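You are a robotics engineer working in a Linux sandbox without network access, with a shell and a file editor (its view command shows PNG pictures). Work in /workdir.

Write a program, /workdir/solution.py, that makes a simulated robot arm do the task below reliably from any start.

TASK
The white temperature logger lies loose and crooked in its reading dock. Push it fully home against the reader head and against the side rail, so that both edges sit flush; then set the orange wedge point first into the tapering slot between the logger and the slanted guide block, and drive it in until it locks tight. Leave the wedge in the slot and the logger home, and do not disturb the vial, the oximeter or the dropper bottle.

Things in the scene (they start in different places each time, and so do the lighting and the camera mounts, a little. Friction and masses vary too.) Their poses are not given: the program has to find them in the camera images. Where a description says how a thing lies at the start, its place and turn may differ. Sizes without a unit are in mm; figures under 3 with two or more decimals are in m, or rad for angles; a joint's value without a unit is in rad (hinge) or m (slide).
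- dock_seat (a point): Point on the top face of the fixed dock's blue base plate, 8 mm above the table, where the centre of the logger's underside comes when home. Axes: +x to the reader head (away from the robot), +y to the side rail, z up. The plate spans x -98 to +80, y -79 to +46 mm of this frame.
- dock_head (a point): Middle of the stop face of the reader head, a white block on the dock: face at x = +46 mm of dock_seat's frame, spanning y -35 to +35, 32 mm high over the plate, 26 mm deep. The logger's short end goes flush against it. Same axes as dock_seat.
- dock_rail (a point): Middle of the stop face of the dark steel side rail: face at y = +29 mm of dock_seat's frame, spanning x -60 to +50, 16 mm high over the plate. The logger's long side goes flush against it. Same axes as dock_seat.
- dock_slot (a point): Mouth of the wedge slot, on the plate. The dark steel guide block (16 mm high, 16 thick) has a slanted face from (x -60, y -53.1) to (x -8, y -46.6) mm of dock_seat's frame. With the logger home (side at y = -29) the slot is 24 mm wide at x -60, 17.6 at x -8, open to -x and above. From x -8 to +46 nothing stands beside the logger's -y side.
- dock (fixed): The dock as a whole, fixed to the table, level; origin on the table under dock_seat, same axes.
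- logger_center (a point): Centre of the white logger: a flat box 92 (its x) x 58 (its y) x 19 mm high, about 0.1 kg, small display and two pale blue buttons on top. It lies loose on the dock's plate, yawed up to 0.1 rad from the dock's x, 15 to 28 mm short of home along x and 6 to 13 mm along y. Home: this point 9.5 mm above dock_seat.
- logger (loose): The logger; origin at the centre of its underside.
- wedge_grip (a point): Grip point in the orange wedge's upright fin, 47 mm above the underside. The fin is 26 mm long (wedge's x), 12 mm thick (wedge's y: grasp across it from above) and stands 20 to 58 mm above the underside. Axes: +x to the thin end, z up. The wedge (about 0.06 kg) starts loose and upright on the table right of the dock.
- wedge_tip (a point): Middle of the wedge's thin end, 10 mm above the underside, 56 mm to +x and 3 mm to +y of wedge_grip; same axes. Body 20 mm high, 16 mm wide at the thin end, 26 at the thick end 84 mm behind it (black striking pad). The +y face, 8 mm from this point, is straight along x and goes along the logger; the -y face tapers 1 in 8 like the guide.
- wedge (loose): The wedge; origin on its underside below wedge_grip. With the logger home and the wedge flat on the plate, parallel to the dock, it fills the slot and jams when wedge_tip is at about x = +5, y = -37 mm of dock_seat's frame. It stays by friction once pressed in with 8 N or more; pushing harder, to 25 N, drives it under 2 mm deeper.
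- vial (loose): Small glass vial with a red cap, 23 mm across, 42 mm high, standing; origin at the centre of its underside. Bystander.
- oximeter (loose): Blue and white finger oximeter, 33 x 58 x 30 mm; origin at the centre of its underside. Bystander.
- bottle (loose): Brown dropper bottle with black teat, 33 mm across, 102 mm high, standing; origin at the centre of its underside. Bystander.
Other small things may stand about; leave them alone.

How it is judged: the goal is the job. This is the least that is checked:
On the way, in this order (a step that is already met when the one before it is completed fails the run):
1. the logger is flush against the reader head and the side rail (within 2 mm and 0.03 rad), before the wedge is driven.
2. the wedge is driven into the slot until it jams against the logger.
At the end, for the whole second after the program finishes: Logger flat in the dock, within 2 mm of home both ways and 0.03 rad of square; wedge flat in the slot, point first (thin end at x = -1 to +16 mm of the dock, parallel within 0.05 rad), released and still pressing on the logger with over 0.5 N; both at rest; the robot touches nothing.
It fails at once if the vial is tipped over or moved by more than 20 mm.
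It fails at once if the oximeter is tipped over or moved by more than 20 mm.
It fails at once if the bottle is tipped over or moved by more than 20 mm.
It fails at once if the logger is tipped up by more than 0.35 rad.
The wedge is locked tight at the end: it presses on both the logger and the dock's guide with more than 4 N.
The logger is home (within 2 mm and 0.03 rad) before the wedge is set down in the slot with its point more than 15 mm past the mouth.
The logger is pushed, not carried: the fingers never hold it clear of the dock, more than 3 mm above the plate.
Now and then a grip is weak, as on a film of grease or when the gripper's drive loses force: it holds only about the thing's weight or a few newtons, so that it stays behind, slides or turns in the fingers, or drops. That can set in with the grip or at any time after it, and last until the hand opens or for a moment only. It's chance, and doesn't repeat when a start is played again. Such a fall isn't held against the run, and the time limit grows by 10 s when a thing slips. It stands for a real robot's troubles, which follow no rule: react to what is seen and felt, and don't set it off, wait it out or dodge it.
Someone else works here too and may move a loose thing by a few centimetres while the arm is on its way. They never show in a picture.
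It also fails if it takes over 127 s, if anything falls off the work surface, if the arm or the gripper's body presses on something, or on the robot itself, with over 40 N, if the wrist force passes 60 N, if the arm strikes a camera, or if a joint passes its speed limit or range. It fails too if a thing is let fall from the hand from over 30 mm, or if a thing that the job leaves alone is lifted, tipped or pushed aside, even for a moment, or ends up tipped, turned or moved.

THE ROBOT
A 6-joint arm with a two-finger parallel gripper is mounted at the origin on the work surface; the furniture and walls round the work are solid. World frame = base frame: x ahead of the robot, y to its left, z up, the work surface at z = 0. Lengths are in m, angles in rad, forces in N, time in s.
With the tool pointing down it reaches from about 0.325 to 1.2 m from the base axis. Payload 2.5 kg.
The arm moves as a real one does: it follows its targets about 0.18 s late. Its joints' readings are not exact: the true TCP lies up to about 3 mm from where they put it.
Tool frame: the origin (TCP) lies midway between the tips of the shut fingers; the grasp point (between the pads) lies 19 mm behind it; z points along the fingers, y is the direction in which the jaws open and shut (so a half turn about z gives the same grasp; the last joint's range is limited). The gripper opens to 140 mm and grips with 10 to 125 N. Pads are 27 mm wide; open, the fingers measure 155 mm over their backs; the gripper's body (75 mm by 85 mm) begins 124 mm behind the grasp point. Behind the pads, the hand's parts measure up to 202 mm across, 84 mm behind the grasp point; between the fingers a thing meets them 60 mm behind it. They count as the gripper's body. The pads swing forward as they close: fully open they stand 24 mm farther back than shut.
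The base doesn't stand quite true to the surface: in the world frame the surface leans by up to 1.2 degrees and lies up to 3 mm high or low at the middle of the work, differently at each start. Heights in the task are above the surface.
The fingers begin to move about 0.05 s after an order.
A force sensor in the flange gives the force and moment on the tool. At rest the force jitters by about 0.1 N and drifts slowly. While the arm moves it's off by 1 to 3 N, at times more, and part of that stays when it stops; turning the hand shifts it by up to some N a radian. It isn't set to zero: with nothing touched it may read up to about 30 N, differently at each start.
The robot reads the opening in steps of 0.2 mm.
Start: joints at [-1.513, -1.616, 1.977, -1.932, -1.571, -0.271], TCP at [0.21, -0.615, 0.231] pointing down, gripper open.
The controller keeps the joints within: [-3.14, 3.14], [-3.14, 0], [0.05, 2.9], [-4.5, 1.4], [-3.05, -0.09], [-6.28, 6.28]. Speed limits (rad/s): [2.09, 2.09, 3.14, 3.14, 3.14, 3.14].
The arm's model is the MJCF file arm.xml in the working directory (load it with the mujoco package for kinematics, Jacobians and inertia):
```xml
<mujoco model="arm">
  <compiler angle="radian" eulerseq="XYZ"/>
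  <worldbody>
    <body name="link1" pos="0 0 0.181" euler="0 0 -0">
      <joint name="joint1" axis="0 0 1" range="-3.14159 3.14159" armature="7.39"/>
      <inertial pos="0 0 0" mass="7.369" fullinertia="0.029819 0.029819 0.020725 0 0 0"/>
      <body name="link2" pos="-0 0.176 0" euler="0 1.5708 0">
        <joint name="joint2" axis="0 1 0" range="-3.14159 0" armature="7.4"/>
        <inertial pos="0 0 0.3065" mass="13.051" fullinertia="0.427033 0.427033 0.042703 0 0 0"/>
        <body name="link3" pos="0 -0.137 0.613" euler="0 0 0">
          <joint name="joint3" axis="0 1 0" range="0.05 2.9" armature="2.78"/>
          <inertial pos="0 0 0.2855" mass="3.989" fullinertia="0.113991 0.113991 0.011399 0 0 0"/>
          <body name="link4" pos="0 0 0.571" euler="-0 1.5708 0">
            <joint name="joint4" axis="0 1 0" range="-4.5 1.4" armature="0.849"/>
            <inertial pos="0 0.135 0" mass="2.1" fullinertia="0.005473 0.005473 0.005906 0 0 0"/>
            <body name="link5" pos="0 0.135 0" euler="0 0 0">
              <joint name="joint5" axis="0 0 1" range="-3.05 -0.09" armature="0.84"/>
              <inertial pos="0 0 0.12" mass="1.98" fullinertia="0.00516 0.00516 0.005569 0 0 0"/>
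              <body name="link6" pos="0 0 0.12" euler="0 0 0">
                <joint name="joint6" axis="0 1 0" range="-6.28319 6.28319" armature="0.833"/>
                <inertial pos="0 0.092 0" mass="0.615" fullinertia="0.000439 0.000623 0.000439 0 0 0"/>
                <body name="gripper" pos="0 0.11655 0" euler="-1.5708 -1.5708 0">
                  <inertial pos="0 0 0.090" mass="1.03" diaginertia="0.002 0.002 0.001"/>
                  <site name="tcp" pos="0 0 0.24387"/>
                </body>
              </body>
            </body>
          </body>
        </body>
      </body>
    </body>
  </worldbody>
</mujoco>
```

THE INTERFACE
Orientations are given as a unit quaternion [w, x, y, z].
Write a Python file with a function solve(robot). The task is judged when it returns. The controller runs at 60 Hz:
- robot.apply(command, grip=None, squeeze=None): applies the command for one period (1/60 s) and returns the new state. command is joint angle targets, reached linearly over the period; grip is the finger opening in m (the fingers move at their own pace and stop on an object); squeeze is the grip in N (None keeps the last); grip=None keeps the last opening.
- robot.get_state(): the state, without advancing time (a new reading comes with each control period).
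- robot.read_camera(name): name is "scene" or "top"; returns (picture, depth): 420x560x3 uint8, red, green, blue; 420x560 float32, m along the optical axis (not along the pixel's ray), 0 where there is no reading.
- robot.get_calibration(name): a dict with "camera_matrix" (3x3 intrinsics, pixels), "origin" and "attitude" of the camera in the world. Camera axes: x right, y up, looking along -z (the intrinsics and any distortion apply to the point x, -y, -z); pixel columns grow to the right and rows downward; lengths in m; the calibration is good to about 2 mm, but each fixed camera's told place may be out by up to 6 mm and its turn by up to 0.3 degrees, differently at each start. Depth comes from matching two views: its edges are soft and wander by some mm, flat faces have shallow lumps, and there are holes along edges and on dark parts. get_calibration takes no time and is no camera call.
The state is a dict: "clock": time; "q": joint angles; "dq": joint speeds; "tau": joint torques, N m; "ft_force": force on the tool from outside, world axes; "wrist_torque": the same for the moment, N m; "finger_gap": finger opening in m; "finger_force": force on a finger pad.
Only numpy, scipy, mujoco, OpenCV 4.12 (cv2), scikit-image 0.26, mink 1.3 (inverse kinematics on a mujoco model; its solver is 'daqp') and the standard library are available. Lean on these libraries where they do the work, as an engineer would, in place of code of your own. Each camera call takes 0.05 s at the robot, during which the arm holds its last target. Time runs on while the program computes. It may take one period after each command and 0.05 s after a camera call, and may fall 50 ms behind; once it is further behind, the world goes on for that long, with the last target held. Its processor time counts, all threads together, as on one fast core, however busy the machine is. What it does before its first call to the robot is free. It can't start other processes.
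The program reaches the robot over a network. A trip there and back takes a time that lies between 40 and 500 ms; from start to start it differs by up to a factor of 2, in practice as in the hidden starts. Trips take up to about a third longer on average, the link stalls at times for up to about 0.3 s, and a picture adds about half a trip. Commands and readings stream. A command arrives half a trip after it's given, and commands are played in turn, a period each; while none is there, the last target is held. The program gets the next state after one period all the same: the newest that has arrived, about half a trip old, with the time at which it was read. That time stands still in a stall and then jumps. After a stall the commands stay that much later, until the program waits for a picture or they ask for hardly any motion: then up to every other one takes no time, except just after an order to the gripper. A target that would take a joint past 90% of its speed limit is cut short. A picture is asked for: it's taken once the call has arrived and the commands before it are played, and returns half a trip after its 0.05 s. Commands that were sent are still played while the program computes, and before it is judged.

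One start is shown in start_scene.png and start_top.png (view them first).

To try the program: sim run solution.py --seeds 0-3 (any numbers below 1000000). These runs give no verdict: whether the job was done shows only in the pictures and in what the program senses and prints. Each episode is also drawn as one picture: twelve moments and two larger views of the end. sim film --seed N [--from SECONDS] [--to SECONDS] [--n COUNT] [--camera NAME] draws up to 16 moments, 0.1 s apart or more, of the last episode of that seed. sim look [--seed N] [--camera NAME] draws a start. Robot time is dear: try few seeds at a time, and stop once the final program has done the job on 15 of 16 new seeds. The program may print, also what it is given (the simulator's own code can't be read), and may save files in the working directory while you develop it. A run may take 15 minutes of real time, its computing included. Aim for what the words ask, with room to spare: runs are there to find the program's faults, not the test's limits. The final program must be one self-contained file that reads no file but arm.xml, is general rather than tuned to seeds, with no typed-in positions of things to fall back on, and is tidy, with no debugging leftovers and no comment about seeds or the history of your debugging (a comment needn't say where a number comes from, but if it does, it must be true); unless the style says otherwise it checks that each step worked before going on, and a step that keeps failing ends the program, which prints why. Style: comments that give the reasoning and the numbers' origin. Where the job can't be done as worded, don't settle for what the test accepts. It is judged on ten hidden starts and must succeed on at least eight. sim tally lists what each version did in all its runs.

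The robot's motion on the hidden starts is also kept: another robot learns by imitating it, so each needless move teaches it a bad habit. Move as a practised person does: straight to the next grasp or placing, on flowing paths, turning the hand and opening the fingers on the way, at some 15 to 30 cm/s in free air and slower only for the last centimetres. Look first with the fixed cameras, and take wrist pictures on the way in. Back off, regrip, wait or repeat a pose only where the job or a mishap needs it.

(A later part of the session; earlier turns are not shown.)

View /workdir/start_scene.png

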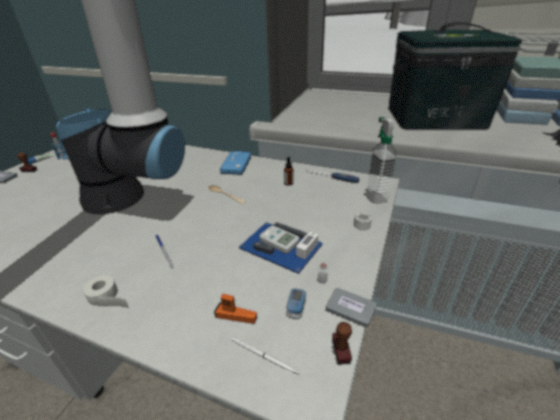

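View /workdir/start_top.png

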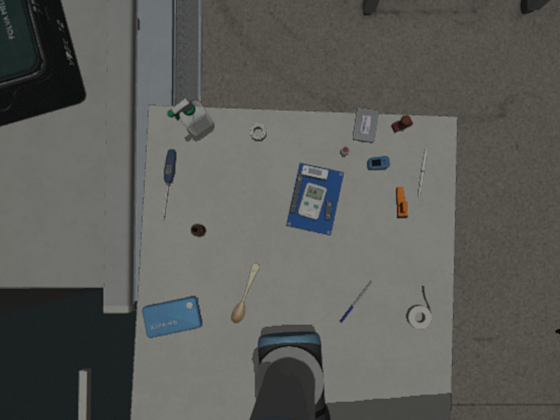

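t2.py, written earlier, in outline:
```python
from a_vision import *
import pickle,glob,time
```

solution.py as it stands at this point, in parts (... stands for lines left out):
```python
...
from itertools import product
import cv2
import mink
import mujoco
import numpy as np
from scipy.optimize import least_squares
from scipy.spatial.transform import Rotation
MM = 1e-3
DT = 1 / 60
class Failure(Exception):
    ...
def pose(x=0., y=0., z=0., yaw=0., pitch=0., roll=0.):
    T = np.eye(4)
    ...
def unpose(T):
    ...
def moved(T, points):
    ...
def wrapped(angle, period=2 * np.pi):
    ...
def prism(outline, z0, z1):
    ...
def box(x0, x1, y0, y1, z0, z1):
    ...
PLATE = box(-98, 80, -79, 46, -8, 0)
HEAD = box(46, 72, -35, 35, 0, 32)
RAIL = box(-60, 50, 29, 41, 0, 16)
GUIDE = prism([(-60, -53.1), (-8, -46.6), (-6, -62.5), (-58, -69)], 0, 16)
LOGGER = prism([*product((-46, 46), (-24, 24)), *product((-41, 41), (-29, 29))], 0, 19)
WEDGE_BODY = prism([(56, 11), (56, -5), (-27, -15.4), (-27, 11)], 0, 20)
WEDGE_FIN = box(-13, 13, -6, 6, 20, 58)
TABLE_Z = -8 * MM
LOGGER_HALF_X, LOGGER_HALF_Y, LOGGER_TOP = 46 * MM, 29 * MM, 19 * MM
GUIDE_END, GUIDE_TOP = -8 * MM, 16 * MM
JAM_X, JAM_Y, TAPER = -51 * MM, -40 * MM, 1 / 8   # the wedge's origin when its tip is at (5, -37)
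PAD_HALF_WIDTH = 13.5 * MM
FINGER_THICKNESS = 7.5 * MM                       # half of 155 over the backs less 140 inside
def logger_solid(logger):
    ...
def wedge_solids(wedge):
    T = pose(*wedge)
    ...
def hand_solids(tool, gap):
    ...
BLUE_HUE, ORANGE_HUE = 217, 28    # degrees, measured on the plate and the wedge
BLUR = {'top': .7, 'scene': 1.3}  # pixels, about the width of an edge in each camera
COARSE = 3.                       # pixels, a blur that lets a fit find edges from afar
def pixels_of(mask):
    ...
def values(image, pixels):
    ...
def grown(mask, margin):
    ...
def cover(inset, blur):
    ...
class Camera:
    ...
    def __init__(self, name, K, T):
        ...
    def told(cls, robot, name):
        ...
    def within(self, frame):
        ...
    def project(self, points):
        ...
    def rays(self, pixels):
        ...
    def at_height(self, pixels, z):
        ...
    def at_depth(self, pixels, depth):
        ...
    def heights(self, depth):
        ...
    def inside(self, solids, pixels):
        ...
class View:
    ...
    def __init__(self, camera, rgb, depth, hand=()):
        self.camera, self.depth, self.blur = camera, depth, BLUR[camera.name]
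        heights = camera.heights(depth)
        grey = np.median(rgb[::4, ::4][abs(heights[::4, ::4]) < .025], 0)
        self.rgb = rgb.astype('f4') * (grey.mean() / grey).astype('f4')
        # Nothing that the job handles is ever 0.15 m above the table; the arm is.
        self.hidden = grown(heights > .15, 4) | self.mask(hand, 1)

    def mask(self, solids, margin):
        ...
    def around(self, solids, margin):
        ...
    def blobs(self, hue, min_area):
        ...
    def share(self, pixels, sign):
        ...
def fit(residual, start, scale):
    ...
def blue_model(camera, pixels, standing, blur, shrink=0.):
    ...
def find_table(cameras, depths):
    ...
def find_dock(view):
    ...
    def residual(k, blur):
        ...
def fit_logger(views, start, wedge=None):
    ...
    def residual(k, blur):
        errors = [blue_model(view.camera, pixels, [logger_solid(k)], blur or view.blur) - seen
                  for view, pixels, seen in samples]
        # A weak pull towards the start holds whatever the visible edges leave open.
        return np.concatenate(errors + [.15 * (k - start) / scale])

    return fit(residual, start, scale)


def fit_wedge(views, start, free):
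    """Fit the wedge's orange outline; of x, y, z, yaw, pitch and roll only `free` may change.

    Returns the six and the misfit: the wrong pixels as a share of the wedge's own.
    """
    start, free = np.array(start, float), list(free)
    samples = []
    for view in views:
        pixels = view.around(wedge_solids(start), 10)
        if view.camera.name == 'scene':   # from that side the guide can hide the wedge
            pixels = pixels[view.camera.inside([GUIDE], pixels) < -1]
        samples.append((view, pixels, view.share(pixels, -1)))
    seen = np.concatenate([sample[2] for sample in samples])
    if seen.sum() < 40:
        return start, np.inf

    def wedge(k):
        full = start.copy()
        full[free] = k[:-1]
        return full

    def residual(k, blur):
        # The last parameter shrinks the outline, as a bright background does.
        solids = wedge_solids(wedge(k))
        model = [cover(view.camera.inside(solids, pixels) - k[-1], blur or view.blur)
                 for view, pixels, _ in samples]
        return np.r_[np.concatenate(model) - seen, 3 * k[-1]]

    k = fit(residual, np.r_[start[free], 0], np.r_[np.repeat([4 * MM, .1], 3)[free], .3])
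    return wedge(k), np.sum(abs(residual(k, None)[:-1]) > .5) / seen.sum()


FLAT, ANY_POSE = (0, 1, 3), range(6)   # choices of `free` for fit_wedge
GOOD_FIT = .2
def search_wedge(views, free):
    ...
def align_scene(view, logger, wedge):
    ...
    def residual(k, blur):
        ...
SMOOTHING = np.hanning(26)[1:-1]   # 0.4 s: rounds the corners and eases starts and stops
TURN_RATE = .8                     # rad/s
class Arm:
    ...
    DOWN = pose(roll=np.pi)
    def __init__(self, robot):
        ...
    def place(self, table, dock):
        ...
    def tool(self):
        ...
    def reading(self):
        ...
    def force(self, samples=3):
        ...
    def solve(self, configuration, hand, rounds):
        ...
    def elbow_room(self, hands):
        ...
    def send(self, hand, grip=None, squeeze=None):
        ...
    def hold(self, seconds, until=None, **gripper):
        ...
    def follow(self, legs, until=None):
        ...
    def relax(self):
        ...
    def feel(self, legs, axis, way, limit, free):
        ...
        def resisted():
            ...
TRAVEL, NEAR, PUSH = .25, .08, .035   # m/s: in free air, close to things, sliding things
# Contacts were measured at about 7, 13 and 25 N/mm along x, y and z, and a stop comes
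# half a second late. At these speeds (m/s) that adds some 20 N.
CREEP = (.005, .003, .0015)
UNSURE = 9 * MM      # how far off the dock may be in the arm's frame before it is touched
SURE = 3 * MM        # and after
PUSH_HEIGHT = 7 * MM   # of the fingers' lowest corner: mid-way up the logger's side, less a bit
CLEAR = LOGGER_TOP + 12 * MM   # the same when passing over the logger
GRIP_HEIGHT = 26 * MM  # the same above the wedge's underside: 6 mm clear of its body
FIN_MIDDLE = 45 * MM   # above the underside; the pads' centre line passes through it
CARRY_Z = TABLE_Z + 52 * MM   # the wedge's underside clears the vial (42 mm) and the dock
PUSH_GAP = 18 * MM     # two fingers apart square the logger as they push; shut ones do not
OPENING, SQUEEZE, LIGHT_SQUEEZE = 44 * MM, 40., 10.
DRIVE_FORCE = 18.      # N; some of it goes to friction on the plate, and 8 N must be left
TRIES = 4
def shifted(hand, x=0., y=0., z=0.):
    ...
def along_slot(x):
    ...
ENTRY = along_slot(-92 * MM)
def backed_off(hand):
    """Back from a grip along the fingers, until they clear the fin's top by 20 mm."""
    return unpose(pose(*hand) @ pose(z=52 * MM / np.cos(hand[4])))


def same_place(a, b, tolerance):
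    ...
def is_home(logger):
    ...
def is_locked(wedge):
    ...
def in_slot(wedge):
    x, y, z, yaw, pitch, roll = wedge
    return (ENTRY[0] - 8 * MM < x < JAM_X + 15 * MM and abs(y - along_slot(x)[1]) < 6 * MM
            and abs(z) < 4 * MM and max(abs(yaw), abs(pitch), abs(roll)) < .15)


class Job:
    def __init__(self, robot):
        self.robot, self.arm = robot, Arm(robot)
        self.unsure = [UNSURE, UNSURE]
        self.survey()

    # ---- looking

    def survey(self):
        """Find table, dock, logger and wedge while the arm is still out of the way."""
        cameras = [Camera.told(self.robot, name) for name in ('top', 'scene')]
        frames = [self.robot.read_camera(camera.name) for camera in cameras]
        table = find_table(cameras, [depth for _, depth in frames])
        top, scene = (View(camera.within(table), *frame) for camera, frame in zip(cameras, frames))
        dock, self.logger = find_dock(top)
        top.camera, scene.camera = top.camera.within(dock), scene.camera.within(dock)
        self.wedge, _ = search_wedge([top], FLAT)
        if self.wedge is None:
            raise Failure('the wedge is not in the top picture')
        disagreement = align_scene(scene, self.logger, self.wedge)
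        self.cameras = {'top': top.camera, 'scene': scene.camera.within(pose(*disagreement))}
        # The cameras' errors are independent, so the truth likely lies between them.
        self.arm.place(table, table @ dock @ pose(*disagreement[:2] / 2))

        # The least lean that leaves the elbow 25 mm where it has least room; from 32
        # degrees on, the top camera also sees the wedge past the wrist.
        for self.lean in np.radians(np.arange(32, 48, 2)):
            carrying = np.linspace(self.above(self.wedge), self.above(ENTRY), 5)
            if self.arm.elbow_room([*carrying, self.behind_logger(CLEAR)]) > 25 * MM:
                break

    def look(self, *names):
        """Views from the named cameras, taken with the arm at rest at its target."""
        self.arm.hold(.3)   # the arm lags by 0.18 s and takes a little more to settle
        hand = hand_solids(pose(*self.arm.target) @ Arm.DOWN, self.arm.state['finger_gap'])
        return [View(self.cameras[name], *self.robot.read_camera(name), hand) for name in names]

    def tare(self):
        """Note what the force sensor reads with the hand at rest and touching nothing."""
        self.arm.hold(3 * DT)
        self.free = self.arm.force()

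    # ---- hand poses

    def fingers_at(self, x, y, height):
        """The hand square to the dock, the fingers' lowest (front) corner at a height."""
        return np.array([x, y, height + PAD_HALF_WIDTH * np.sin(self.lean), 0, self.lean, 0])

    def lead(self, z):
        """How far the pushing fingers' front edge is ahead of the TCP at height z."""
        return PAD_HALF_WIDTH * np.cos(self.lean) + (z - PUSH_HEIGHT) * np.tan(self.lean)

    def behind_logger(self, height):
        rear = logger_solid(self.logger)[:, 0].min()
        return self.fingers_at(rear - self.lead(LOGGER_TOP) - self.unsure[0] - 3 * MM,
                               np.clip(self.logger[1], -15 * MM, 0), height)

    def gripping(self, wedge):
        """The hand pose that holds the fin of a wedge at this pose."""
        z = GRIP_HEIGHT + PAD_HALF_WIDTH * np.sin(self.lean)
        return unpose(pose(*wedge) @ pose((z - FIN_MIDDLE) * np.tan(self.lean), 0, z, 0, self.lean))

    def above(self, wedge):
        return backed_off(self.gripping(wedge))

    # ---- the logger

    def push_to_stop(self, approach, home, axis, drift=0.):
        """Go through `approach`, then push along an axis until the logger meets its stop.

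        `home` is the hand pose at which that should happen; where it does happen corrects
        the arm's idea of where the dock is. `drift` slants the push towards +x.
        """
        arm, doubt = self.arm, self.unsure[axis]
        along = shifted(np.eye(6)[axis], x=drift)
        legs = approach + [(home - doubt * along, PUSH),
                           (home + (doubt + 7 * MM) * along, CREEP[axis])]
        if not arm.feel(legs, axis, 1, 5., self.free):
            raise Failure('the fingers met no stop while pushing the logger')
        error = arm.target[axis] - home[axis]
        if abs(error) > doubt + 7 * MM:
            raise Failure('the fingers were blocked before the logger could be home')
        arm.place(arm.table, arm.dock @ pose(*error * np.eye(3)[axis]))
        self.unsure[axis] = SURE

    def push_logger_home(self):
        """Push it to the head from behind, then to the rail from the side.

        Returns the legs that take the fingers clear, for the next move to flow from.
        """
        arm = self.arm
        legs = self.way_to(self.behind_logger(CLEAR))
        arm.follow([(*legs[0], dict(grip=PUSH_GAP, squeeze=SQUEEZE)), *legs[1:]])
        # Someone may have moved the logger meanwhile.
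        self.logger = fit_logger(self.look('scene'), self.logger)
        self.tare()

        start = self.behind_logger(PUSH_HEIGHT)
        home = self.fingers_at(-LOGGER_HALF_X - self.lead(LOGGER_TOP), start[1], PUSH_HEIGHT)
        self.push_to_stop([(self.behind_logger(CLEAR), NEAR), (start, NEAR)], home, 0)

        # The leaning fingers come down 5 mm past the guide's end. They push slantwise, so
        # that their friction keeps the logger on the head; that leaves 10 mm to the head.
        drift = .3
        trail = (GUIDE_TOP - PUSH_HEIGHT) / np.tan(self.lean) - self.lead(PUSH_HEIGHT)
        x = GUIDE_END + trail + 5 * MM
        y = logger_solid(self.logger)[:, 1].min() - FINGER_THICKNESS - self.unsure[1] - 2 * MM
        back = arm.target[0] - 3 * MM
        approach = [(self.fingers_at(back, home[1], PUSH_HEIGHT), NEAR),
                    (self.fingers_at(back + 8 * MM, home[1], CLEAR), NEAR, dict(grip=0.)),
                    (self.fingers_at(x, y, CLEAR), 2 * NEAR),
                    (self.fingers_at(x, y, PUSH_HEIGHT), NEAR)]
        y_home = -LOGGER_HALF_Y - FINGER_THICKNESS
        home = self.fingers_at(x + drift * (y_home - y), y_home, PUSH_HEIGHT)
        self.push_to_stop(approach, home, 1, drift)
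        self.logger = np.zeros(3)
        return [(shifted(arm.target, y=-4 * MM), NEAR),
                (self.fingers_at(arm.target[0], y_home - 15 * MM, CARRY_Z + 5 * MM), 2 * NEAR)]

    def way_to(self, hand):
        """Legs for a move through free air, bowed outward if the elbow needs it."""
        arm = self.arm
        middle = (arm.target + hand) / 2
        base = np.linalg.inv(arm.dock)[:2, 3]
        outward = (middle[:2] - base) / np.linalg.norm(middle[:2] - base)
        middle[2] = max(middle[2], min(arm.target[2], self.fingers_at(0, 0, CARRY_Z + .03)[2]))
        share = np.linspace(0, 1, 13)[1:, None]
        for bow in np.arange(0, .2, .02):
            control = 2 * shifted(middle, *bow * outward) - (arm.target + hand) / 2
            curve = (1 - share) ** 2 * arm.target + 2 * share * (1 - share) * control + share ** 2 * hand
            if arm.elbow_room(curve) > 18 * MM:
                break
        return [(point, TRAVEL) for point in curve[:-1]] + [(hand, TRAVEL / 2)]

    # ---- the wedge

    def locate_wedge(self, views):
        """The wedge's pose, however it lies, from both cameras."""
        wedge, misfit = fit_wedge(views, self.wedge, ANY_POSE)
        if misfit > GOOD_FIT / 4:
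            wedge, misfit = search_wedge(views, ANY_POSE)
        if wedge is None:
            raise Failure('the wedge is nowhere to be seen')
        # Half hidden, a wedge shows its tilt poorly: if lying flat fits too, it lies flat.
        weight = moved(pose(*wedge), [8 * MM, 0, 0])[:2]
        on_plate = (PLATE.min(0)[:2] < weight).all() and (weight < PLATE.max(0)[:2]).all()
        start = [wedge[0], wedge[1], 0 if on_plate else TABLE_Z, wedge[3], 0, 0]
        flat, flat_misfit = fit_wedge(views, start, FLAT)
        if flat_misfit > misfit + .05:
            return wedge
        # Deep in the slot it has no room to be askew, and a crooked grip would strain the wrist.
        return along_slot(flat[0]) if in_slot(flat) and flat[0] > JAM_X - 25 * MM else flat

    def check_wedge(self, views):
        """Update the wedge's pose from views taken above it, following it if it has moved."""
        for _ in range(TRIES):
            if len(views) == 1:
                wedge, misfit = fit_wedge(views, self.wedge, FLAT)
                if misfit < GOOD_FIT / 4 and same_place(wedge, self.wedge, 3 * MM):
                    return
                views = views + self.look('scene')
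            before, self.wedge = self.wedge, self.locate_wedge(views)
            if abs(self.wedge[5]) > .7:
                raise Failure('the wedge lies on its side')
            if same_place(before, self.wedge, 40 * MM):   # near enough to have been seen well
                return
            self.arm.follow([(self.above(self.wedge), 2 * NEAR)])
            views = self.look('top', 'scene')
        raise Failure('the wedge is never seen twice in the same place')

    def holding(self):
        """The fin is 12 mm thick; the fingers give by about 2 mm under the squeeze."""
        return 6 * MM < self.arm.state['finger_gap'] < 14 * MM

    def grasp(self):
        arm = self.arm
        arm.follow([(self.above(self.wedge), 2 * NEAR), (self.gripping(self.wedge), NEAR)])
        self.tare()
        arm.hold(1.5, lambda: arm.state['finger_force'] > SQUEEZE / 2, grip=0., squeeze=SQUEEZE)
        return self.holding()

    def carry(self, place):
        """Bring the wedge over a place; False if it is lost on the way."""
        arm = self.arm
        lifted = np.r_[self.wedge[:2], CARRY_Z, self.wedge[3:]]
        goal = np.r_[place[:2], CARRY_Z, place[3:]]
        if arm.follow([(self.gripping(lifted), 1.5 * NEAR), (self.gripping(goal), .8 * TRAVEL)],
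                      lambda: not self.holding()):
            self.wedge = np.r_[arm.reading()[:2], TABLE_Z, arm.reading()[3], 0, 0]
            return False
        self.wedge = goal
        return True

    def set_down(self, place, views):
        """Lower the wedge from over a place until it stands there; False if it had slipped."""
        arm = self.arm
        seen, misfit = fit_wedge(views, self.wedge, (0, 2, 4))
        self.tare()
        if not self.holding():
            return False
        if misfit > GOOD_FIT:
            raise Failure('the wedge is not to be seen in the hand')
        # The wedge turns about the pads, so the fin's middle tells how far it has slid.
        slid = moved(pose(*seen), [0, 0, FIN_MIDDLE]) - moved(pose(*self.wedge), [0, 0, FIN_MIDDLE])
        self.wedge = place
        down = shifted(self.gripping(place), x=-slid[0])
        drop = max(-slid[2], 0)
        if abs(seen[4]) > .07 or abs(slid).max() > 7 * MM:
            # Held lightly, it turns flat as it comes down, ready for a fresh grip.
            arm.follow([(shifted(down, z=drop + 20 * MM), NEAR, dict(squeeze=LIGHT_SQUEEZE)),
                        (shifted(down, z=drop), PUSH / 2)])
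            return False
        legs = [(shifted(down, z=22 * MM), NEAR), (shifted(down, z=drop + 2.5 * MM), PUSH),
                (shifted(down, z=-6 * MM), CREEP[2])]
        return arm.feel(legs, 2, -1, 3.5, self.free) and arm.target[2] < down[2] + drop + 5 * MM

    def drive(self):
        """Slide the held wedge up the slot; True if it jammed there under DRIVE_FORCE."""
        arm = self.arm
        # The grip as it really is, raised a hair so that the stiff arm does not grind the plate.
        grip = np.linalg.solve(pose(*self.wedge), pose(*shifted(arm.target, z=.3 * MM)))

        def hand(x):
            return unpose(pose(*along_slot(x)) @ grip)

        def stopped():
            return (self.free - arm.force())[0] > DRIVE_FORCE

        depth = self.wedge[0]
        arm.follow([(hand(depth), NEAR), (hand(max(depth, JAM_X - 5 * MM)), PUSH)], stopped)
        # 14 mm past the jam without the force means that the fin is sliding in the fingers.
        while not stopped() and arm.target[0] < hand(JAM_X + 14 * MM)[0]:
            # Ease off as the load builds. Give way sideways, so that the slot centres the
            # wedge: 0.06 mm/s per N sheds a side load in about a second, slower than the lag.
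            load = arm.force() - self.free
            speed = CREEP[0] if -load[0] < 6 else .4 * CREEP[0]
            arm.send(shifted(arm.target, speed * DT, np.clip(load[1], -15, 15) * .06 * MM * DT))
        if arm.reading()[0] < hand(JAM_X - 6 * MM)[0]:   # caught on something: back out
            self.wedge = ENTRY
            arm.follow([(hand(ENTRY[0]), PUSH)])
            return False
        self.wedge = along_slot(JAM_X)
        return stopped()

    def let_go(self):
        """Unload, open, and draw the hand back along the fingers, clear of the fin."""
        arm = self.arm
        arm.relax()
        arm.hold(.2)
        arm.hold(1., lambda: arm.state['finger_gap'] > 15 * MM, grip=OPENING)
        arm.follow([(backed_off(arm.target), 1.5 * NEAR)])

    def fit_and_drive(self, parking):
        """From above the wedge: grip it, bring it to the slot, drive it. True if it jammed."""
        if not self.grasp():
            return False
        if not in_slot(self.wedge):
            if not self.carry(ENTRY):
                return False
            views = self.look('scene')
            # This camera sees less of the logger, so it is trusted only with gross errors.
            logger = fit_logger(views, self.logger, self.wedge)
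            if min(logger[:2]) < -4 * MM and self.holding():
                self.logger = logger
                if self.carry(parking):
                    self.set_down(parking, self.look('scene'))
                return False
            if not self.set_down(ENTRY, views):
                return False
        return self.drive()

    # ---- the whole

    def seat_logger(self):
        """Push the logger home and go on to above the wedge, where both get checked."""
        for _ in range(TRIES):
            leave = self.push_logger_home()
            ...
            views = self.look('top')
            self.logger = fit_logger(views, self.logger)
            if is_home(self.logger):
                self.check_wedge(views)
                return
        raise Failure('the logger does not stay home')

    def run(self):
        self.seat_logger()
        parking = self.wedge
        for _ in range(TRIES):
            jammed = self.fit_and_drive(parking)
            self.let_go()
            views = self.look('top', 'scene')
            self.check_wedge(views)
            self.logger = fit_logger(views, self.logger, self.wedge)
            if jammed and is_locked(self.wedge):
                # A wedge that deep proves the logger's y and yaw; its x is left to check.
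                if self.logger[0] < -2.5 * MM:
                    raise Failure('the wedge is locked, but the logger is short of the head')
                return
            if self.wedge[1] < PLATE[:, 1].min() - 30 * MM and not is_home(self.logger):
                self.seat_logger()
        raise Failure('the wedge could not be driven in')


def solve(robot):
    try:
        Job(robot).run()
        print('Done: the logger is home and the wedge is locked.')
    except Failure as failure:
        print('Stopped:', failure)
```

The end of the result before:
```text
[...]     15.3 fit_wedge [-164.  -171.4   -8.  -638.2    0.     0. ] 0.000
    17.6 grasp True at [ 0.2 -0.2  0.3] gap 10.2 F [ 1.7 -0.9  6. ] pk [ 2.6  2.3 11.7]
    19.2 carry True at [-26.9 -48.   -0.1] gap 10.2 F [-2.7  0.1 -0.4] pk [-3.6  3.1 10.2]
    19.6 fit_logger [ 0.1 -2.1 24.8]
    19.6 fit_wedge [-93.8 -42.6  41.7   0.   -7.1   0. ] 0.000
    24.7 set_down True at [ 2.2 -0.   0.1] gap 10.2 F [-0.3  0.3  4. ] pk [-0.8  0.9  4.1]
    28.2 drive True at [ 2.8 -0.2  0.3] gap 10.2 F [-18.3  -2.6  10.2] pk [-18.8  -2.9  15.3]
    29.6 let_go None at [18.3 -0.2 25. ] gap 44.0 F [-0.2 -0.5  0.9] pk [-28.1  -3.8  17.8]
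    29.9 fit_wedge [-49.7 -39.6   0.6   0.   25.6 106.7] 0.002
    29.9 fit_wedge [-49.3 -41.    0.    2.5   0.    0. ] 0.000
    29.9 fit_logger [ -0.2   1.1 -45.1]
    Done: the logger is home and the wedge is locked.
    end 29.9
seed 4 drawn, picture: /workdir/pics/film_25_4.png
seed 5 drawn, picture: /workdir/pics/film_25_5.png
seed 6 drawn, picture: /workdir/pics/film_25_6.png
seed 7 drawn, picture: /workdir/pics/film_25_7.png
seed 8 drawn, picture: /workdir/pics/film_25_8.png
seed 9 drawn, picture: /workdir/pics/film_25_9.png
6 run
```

```bash
cd /workdir; cat > t11.py <<'E'
import pickle,glob,numpy as np,cv2
import solution as M
from t2 import draw
np.set_printoptions(precision=1,suppress=True,linewidth=220)
T=[];E=[]
for f in sorted(glob.glob('data/r*.pkl')):
    d=pickle.load(open(f,'rb'))
    class R:
        def get_state(s):return dict(q=np.array([-1.513, -1.616, 1.977, -1.932, -1.571, -0.271]),ft_force=np.zeros(3))
        def get_calibration(s,n):return d['cal'][n]
        def read_camera(s,n):return d['shots'][n=='scene'][1]
    J=M.Job(R())
    def V(i):
        n,fr,tg,g=d['shots'][i];v=M.View(J.cameras[n],*fr,M.hand_solids(M.pose(*tg)@M.Arm.DOWN,g));v.im=fr[0];return v
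    ih=[i for i,s in enumerate(d['shots']) if .006<s[3]<.014][0]
    v=V(ih);w,_=M.fit_wedge([v],M.shifted(M.ENTRY,z=M.CARRY_Z),(0,2,4));l=M.fit_logger([v],np.zeros(3),w)
    print(f,(M.fit_logger([V(2)],J.logger)-J.logger)*1e3,'hand',w*1e3,l*1e3)
    T.append(cv2.resize(draw(v.camera,v.im,M.wedge_solids(w)+[M.PLATE,M.logger_solid(np.zeros(3)),M.GUIDE],[-.03,-.03,.01]),(450,378)))
    px=v.around([M.PLATE],3);s=np.zeros((420,560,3),'u1');s[px[:,1],px[:,0]]=v.share(px,1)[:,None]*255
    E.append(cv2.resize(draw(v.camera,s,[M.PLATE,M.logger_solid(np.zeros(3)),M.GUIDE],[-.03,-.03,.01]),(450,378)))
X=[x for p in zip(T[:6],E[:6]) for x in p]
cv2.imwrite('v.png',np.vstack([np.hstack(X[i:i+4]) for i in(0,4,8)]))
E
python t11.py
```

View /workdir/v.png

```text
data/r559_54.pkl [  1.   -4.8 -76.5] hand [-94.9 -42.6  40.9   0.   -0.2   0. ] [ 1.5 -8.4 49.7]
data/r582_-1.pkl [  0.3  -0.6 -16.1] hand [-93.8 -42.6  41.7   0.   -7.1   0. ] [ 0.  -2.2 30.6]
data/r584_11.pkl [ 0.6 -3.2  5.8] hand [-94.7 -42.6  38.9   0.  -30.2   0. ] [ 0.7 -2.2  8.5]
data/r600_44.pkl [ 1.7 -1.4 49.5] hand [-94.8 -42.6  42.8   0.  -17.5   0. ] [ 2.7 -1.6 32.9]
data/r613_87.pkl [  3.1  -5.3 -42. ] hand [-97.1 -42.6  42.9   0.   -6.5   0. ] [ 2.3 -7.8 28.5]
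data/r651_16.pkl [ 1.  -0.6  4.6] hand [-93.9 -42.6  41.2   0.  -39.7   0. ] [ 2.2 -1.7 23.8]
```

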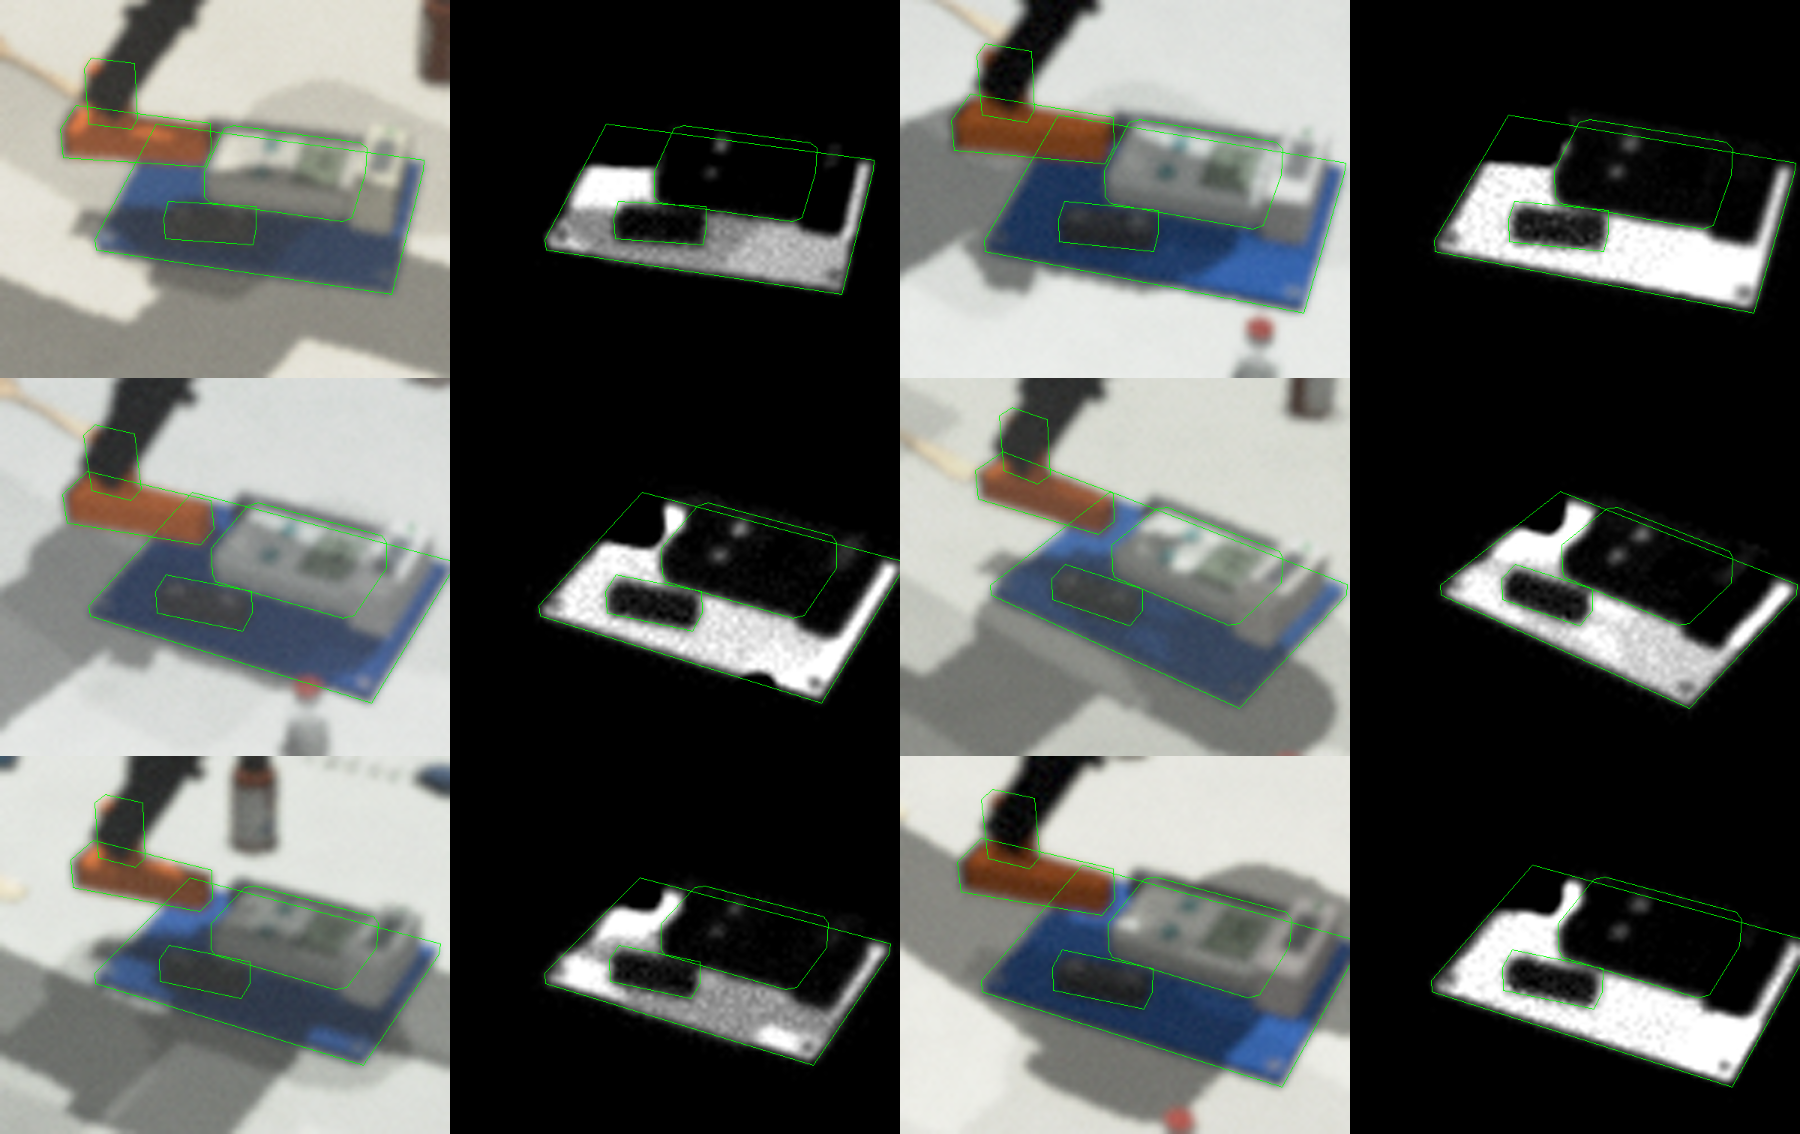

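```bash
cd /workdir; cat > e6.py <<'E'
exec(open('ed.py').read())
rep('''        grey = np.median(rgb[::4, ::4][abs(heights[::4, ::4]) < .025], 0)
        self.rgb = rgb.astype('f4') * (grey.mean() / grey).astype('f4')
''','''        sample = cv2.blur(rgb, (3, 3))[::4, ::4]
        black = .8 * np.percentile(sample, .5, axis=(0, 1))   # haze lifts the black level
        grey = np.median(sample[abs(heights[::4, ::4]) < .025], 0) - black
        self.rgb = np.maximum(rgb - black.astype('f4'), 0) * (grey.mean() / grey).astype('f4')
''')
rep('''        return np.r_[np.concatenate(model) - seen, 3 * k[-1]]

    k = fit(residual, np.r_[start[free], 0], np.r_[np.repeat([4 * MM, .1], 3)[free], .3])
    return wedge(k), np.sum(abs(residual(k, None)[:-1]) > .5) / seen.sum()
''','''        # A weak pull towards the start holds whatever the visible edges leave open.
        return np.r_[np.concatenate(model) - seen, .15 * (k - first) / scale, 3 * k[-1]]

    k = fit(residual, first, scale)
    return wedge(k), np.sum(abs(residual(k, None)[:len(seen)]) > .5) / seen.sum()
''')
rep('''        return start, np.inf
''','''        return start, np.inf
    first, scale = np.r_[start[free], 0], np.r_[np.repeat([4 * MM, .1], 3)[free], .3]
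''')
between("    def carry(","    def drive(",'''    def carry(self, place):
        """Carry the wedge to a place and set it down flat. False if the grip failed.

        It comes down in a light grip, to a little below its height. If it has slid or
        turned in the fingers on the way, the plate then pushes it back and lays it flat.
        """
        arm = self.arm
        lifted, over = (self.gripping(np.r_[w[:2], CARRY_Z, w[3:]]) for w in (self.wedge, place))
        down = self.gripping(place)
        legs = [(lifted, 1.5 * NEAR), (over, .8 * TRAVEL),
                (shifted(down, z=24 * MM), NEAR, dict(squeeze=LIGHT_SQUEEZE)),
                (shifted(down, z=4 * MM), PUSH), (shifted(down, z=-1.5 * MM), PUSH / 3)]

        def load():
            return (arm.force() - self.free)[2]

        if arm.follow(legs, lambda: not self.holding() or load() > 35):
            self.wedge = np.r_[arm.reading()[:2], TABLE_Z, arm.reading()[3], 0, 0]
            return False
        self.wedge = place
        arm.hold(.6)
        # A sound grip passes on the plate's push; a weak one just lets the fin slide.
        return self.holding() and (load() > 4 or arm.feel(
            [(shifted(down, z=-3.5 * MM), CREEP[2])], 2, -1, 4., self.free))

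''')
rep('''        # The grip as it really is, raised a hair so that the stiff arm does not grind the plate.
        grip = np.linalg.solve(pose(*self.wedge), pose(*shifted(arm.target, z=.3 * MM)))
''','''        # The grip as it really is, raised a hair so that the stiff arm does not grind the plate.
        held = np.r_[arm.target[:2], arm.reading()[2] + .3 * MM, arm.target[3:]]
        grip = np.linalg.solve(pose(*self.wedge), pose(*held))
''')
rep("arm.follow([(hand(depth), NEAR), (hand(max(depth, JAM_X - 5 * MM)), PUSH)], stopped)","""arm.follow([(hand(depth), NEAR),
                    (hand(max(depth, JAM_X - 4 * MM)), PUSH, dict(squeeze=SQUEEZE))], stopped)""")
between("    def fit_and_drive","    # ---- the whole","")
between("    def run(","def solve(robot)",'''    def run(self):
        self.seat_logger()
        parking = self.wedge
        for _ in range(TRIES):
            jammed = False
            if self.grasp():
                if in_slot(self.wedge):
                    jammed = self.drive()
                elif is_home(self.logger):
                    jammed = self.carry(ENTRY) and self.drive()
                else:   # it fell on the dock and knocked the logger, so it must wait aside
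                    self.carry(parking)
            self.let_go()
            views = self.look('top', 'scene')
            self.check_wedge(views)
            logger = fit_logger(views, self.logger, self.wedge)
            if jammed and is_locked(self.wedge):
                # A wedge that deep proves the logger's y and yaw; its x is left to check.
                if logger[0] < -2.5 * MM:
                    raise Failure('the wedge is locked, but the logger is short of the head')
                return
            if self.wedge[1] < PLATE[:, 1].min() - 50 * MM:
                self.logger = fit_logger(views[:1], self.logger)
                if not is_home(self.logger):
                    self.seat_logger()
            elif min(logger[:2]) < -4 * MM:   # under the hand, only a gross shift shows
                self.logger = logger
        raise Failure('the wedge could not be driven in')


''')
rep("GRIP_HEIGHT = 26 * MM  # the same above the wedge's underside: 6 mm","GRIP_HEIGHT = 28 * MM  # the same above the wedge's underside: 8 mm")
rep("z=52 * MM / np.cos","z=50 * MM / np.cos")
rep("TRIES = 4","TRIES = 5")
open('solution.py','w').write(s)
E
python e6.py; python t11.py; sed -i "s/'carry','set_down',/'carry',/" trace.py.in; cat solution.py trace.py.in > dev.py; mkdir -p old; mv data/r* old;  sim run dev.py --seeds 7-8
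```

```text
data/r559_54.pkl [  1.   -4.3 -59.8] hand [-94.6 -42.6  40.9   0.   -1.9   0. ] [ 1.3 -6.2 86.5]
data/r582_-1.pkl [  0.3  -0.6 -15. ] hand [-93.8 -42.6  41.7   0.   -6.6   0. ] [ 0.  -2.3 30.5]
data/r584_11.pkl [ 0.6 -3.3  9.6] hand [-94.6 -42.6  38.9   0.  -28.1   0. ] [ 0.8 -2.2 13. ]
data/r600_44.pkl [ 1.8 -1.8 47.1] hand [-94.6 -42.6  42.8   0.  -18.    0. ] [ 2.7 -2.  33.5]
data/r613_87.pkl [  2.9  -4.6 -28.3] hand [-97.  -42.6  42.9   0.   -7.5   0. ] [ 2.2 -6.6 44.7]
data/r651_16.pkl [ 1.  -0.6  3.9] hand [-93.9 -42.6  41.2   0.  -39.4   0. ] [ 2.2 -1.8 24.2]
seed 7: ran (31.37 s, 0.1 s of it while the program computed)
  peaks (forces smoothed over 0.04 s; joint_speed as a share of its limit): {'wrist_N': 35.23, 'joint_speed': 0.23}
  printed:
    0.0 search_wedge [ -85.2 -355.5   -8.  -107.2    0.     0. ] 0.000
    0.0 align_scene [-5.1  3.3  2.  -9.9]
    0.0 survey dock [ 616.1   90.1    8.6 -135.8   -9.1   18.8] lean 32 logger [-24.5  -7.5  63.6] pk [0. 0. 0.]
    5.4 fit_logger [-21.7 -11.9  34.4]
    9.4 push_to_stop shift [-2.7 -0. ] pk [-6.   1.3  2.4]
    13.8 push_to_stop shift [ 0.  -3.7] pk [-2.6 -6.   2. ]
    16.1 fit_logger [-0.4 -0.6  0.1]
    16.1 fit_wedge [ -84.9 -355.5   -8.  -101.6    0.     0. ] 0.000
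    18.4 grasp True at [0.1 0.  0.2] gap 10.2 F [0.  0.6 6. ] pk [ 1.3  1.2 14.6]
    22.8 carry True at [ 0.1  0.  -0.4] gap 10.2 F [-8.3  1.3 35.3] pk [-8.6  2.7 35.5]
    26.8 drive True at [ 3.5 -0.1 -0.1] gap 10.2 F [-18.1   1.2  14. ] pk [-18.6   1.9  36.2]
    28.4 let_go None at [11.1 -0.1 12.2] gap 44.0 F [-0.3  0.4  0.8] pk [-26.8   1.5  21.5]
    28.7 fit_wedge [ -49.3  -41.8   -0.2    0.6  -34.7 -105.2] 0.034
    28.7 fit_wedge [-49.4 -40.6   0.    0.9   0.    0. ] 0.036
    28.7 fit_logger [ -0.6  -0.6 -46.2]
    Done: the logger is home and the wedge is locked.
    end 28.7
seed 8: ran (31.07 s, 0.1 s of it while the program computed)
  peaks (forces smoothed over 0.04 s; joint_speed as a share of its limit): {'wrist_N': 53.04, 'joint_speed': 0.26}; upsets: ['wedge was moved 16 mm at 3.6 s']
  printed:
    0.0 search_wedge [ -92.7 -213.9   -8.  -469.7    0.     0. ] 0.000
    0.0 align_scene [ 5.2  3.  -3.2 -6.4]
    0.0 survey dock [561.5  55.    7.6 142.4   6.6  -1.8] lean 32 logger [-17.  -10.8 -21.8] pk [0. 0. 0.]
    5.0 fit_logger [-16.1 -15.2 -84.4]
    8.7 push_to_stop shift [-2.8  0. ] pk [-6.3  1.2  1.9]
    14.3 push_to_stop shift [-0.  -0.3] pk [-2.6 -5.8  2.3]
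    16.2 fit_logger [-0.4 -1.1 -4.1]
    16.2 fit_wedge [ -81.5 -202.4   -8.  -468.9    0.     0. ] 0.000
    17.0 fit_wedge [ -81.5 -202.3   -8.3 -488.7  -36.1   19.2] 0.000
    17.0 fit_wedge [ -82.1 -202.2   -8.  -476.1    0.     0. ] 0.000
    19.3 grasp True at [ 0.1 -0.1  0.2] gap 10.0 F [-0.9  0.6  1.7] pk [-1.7  1.6  4.5]
    23.0 carry True at [ 0.1 -0.2  0.1] gap 10.2 F [-9.3  8.4 49.5] pk [-9.5  8.5 49.9]
    26.8 drive True at [ 2.7 -0.2  0.5] gap 10.0 F [-18.4  -2.2  14.9] pk [-18.9   8.9  51.8]
    28.3 let_go None at [14.1 -0.2 18.7] gap 44.0 F [ 0.1  0.9 -1.2] pk [-28.5  -3.8  23.2]
    28.6 fit_wedge [-49.3 -39.6   1.3   5.5   9.7  82.3] 0.000
    28.6 fit_wedge [-49.3 -40.5   0.   11.1   0.    0. ] 0.008
    28.6 fit_logger [  -0.4   -1.  -111. ]
    Done: the logger is home and the wedge is locked.
    end 28.6
seed 7 drawn, picture: /workdir/pics/film_27_7.png
seed 8 drawn, picture: /workdir/pics/film_27_8.png
2 run
```

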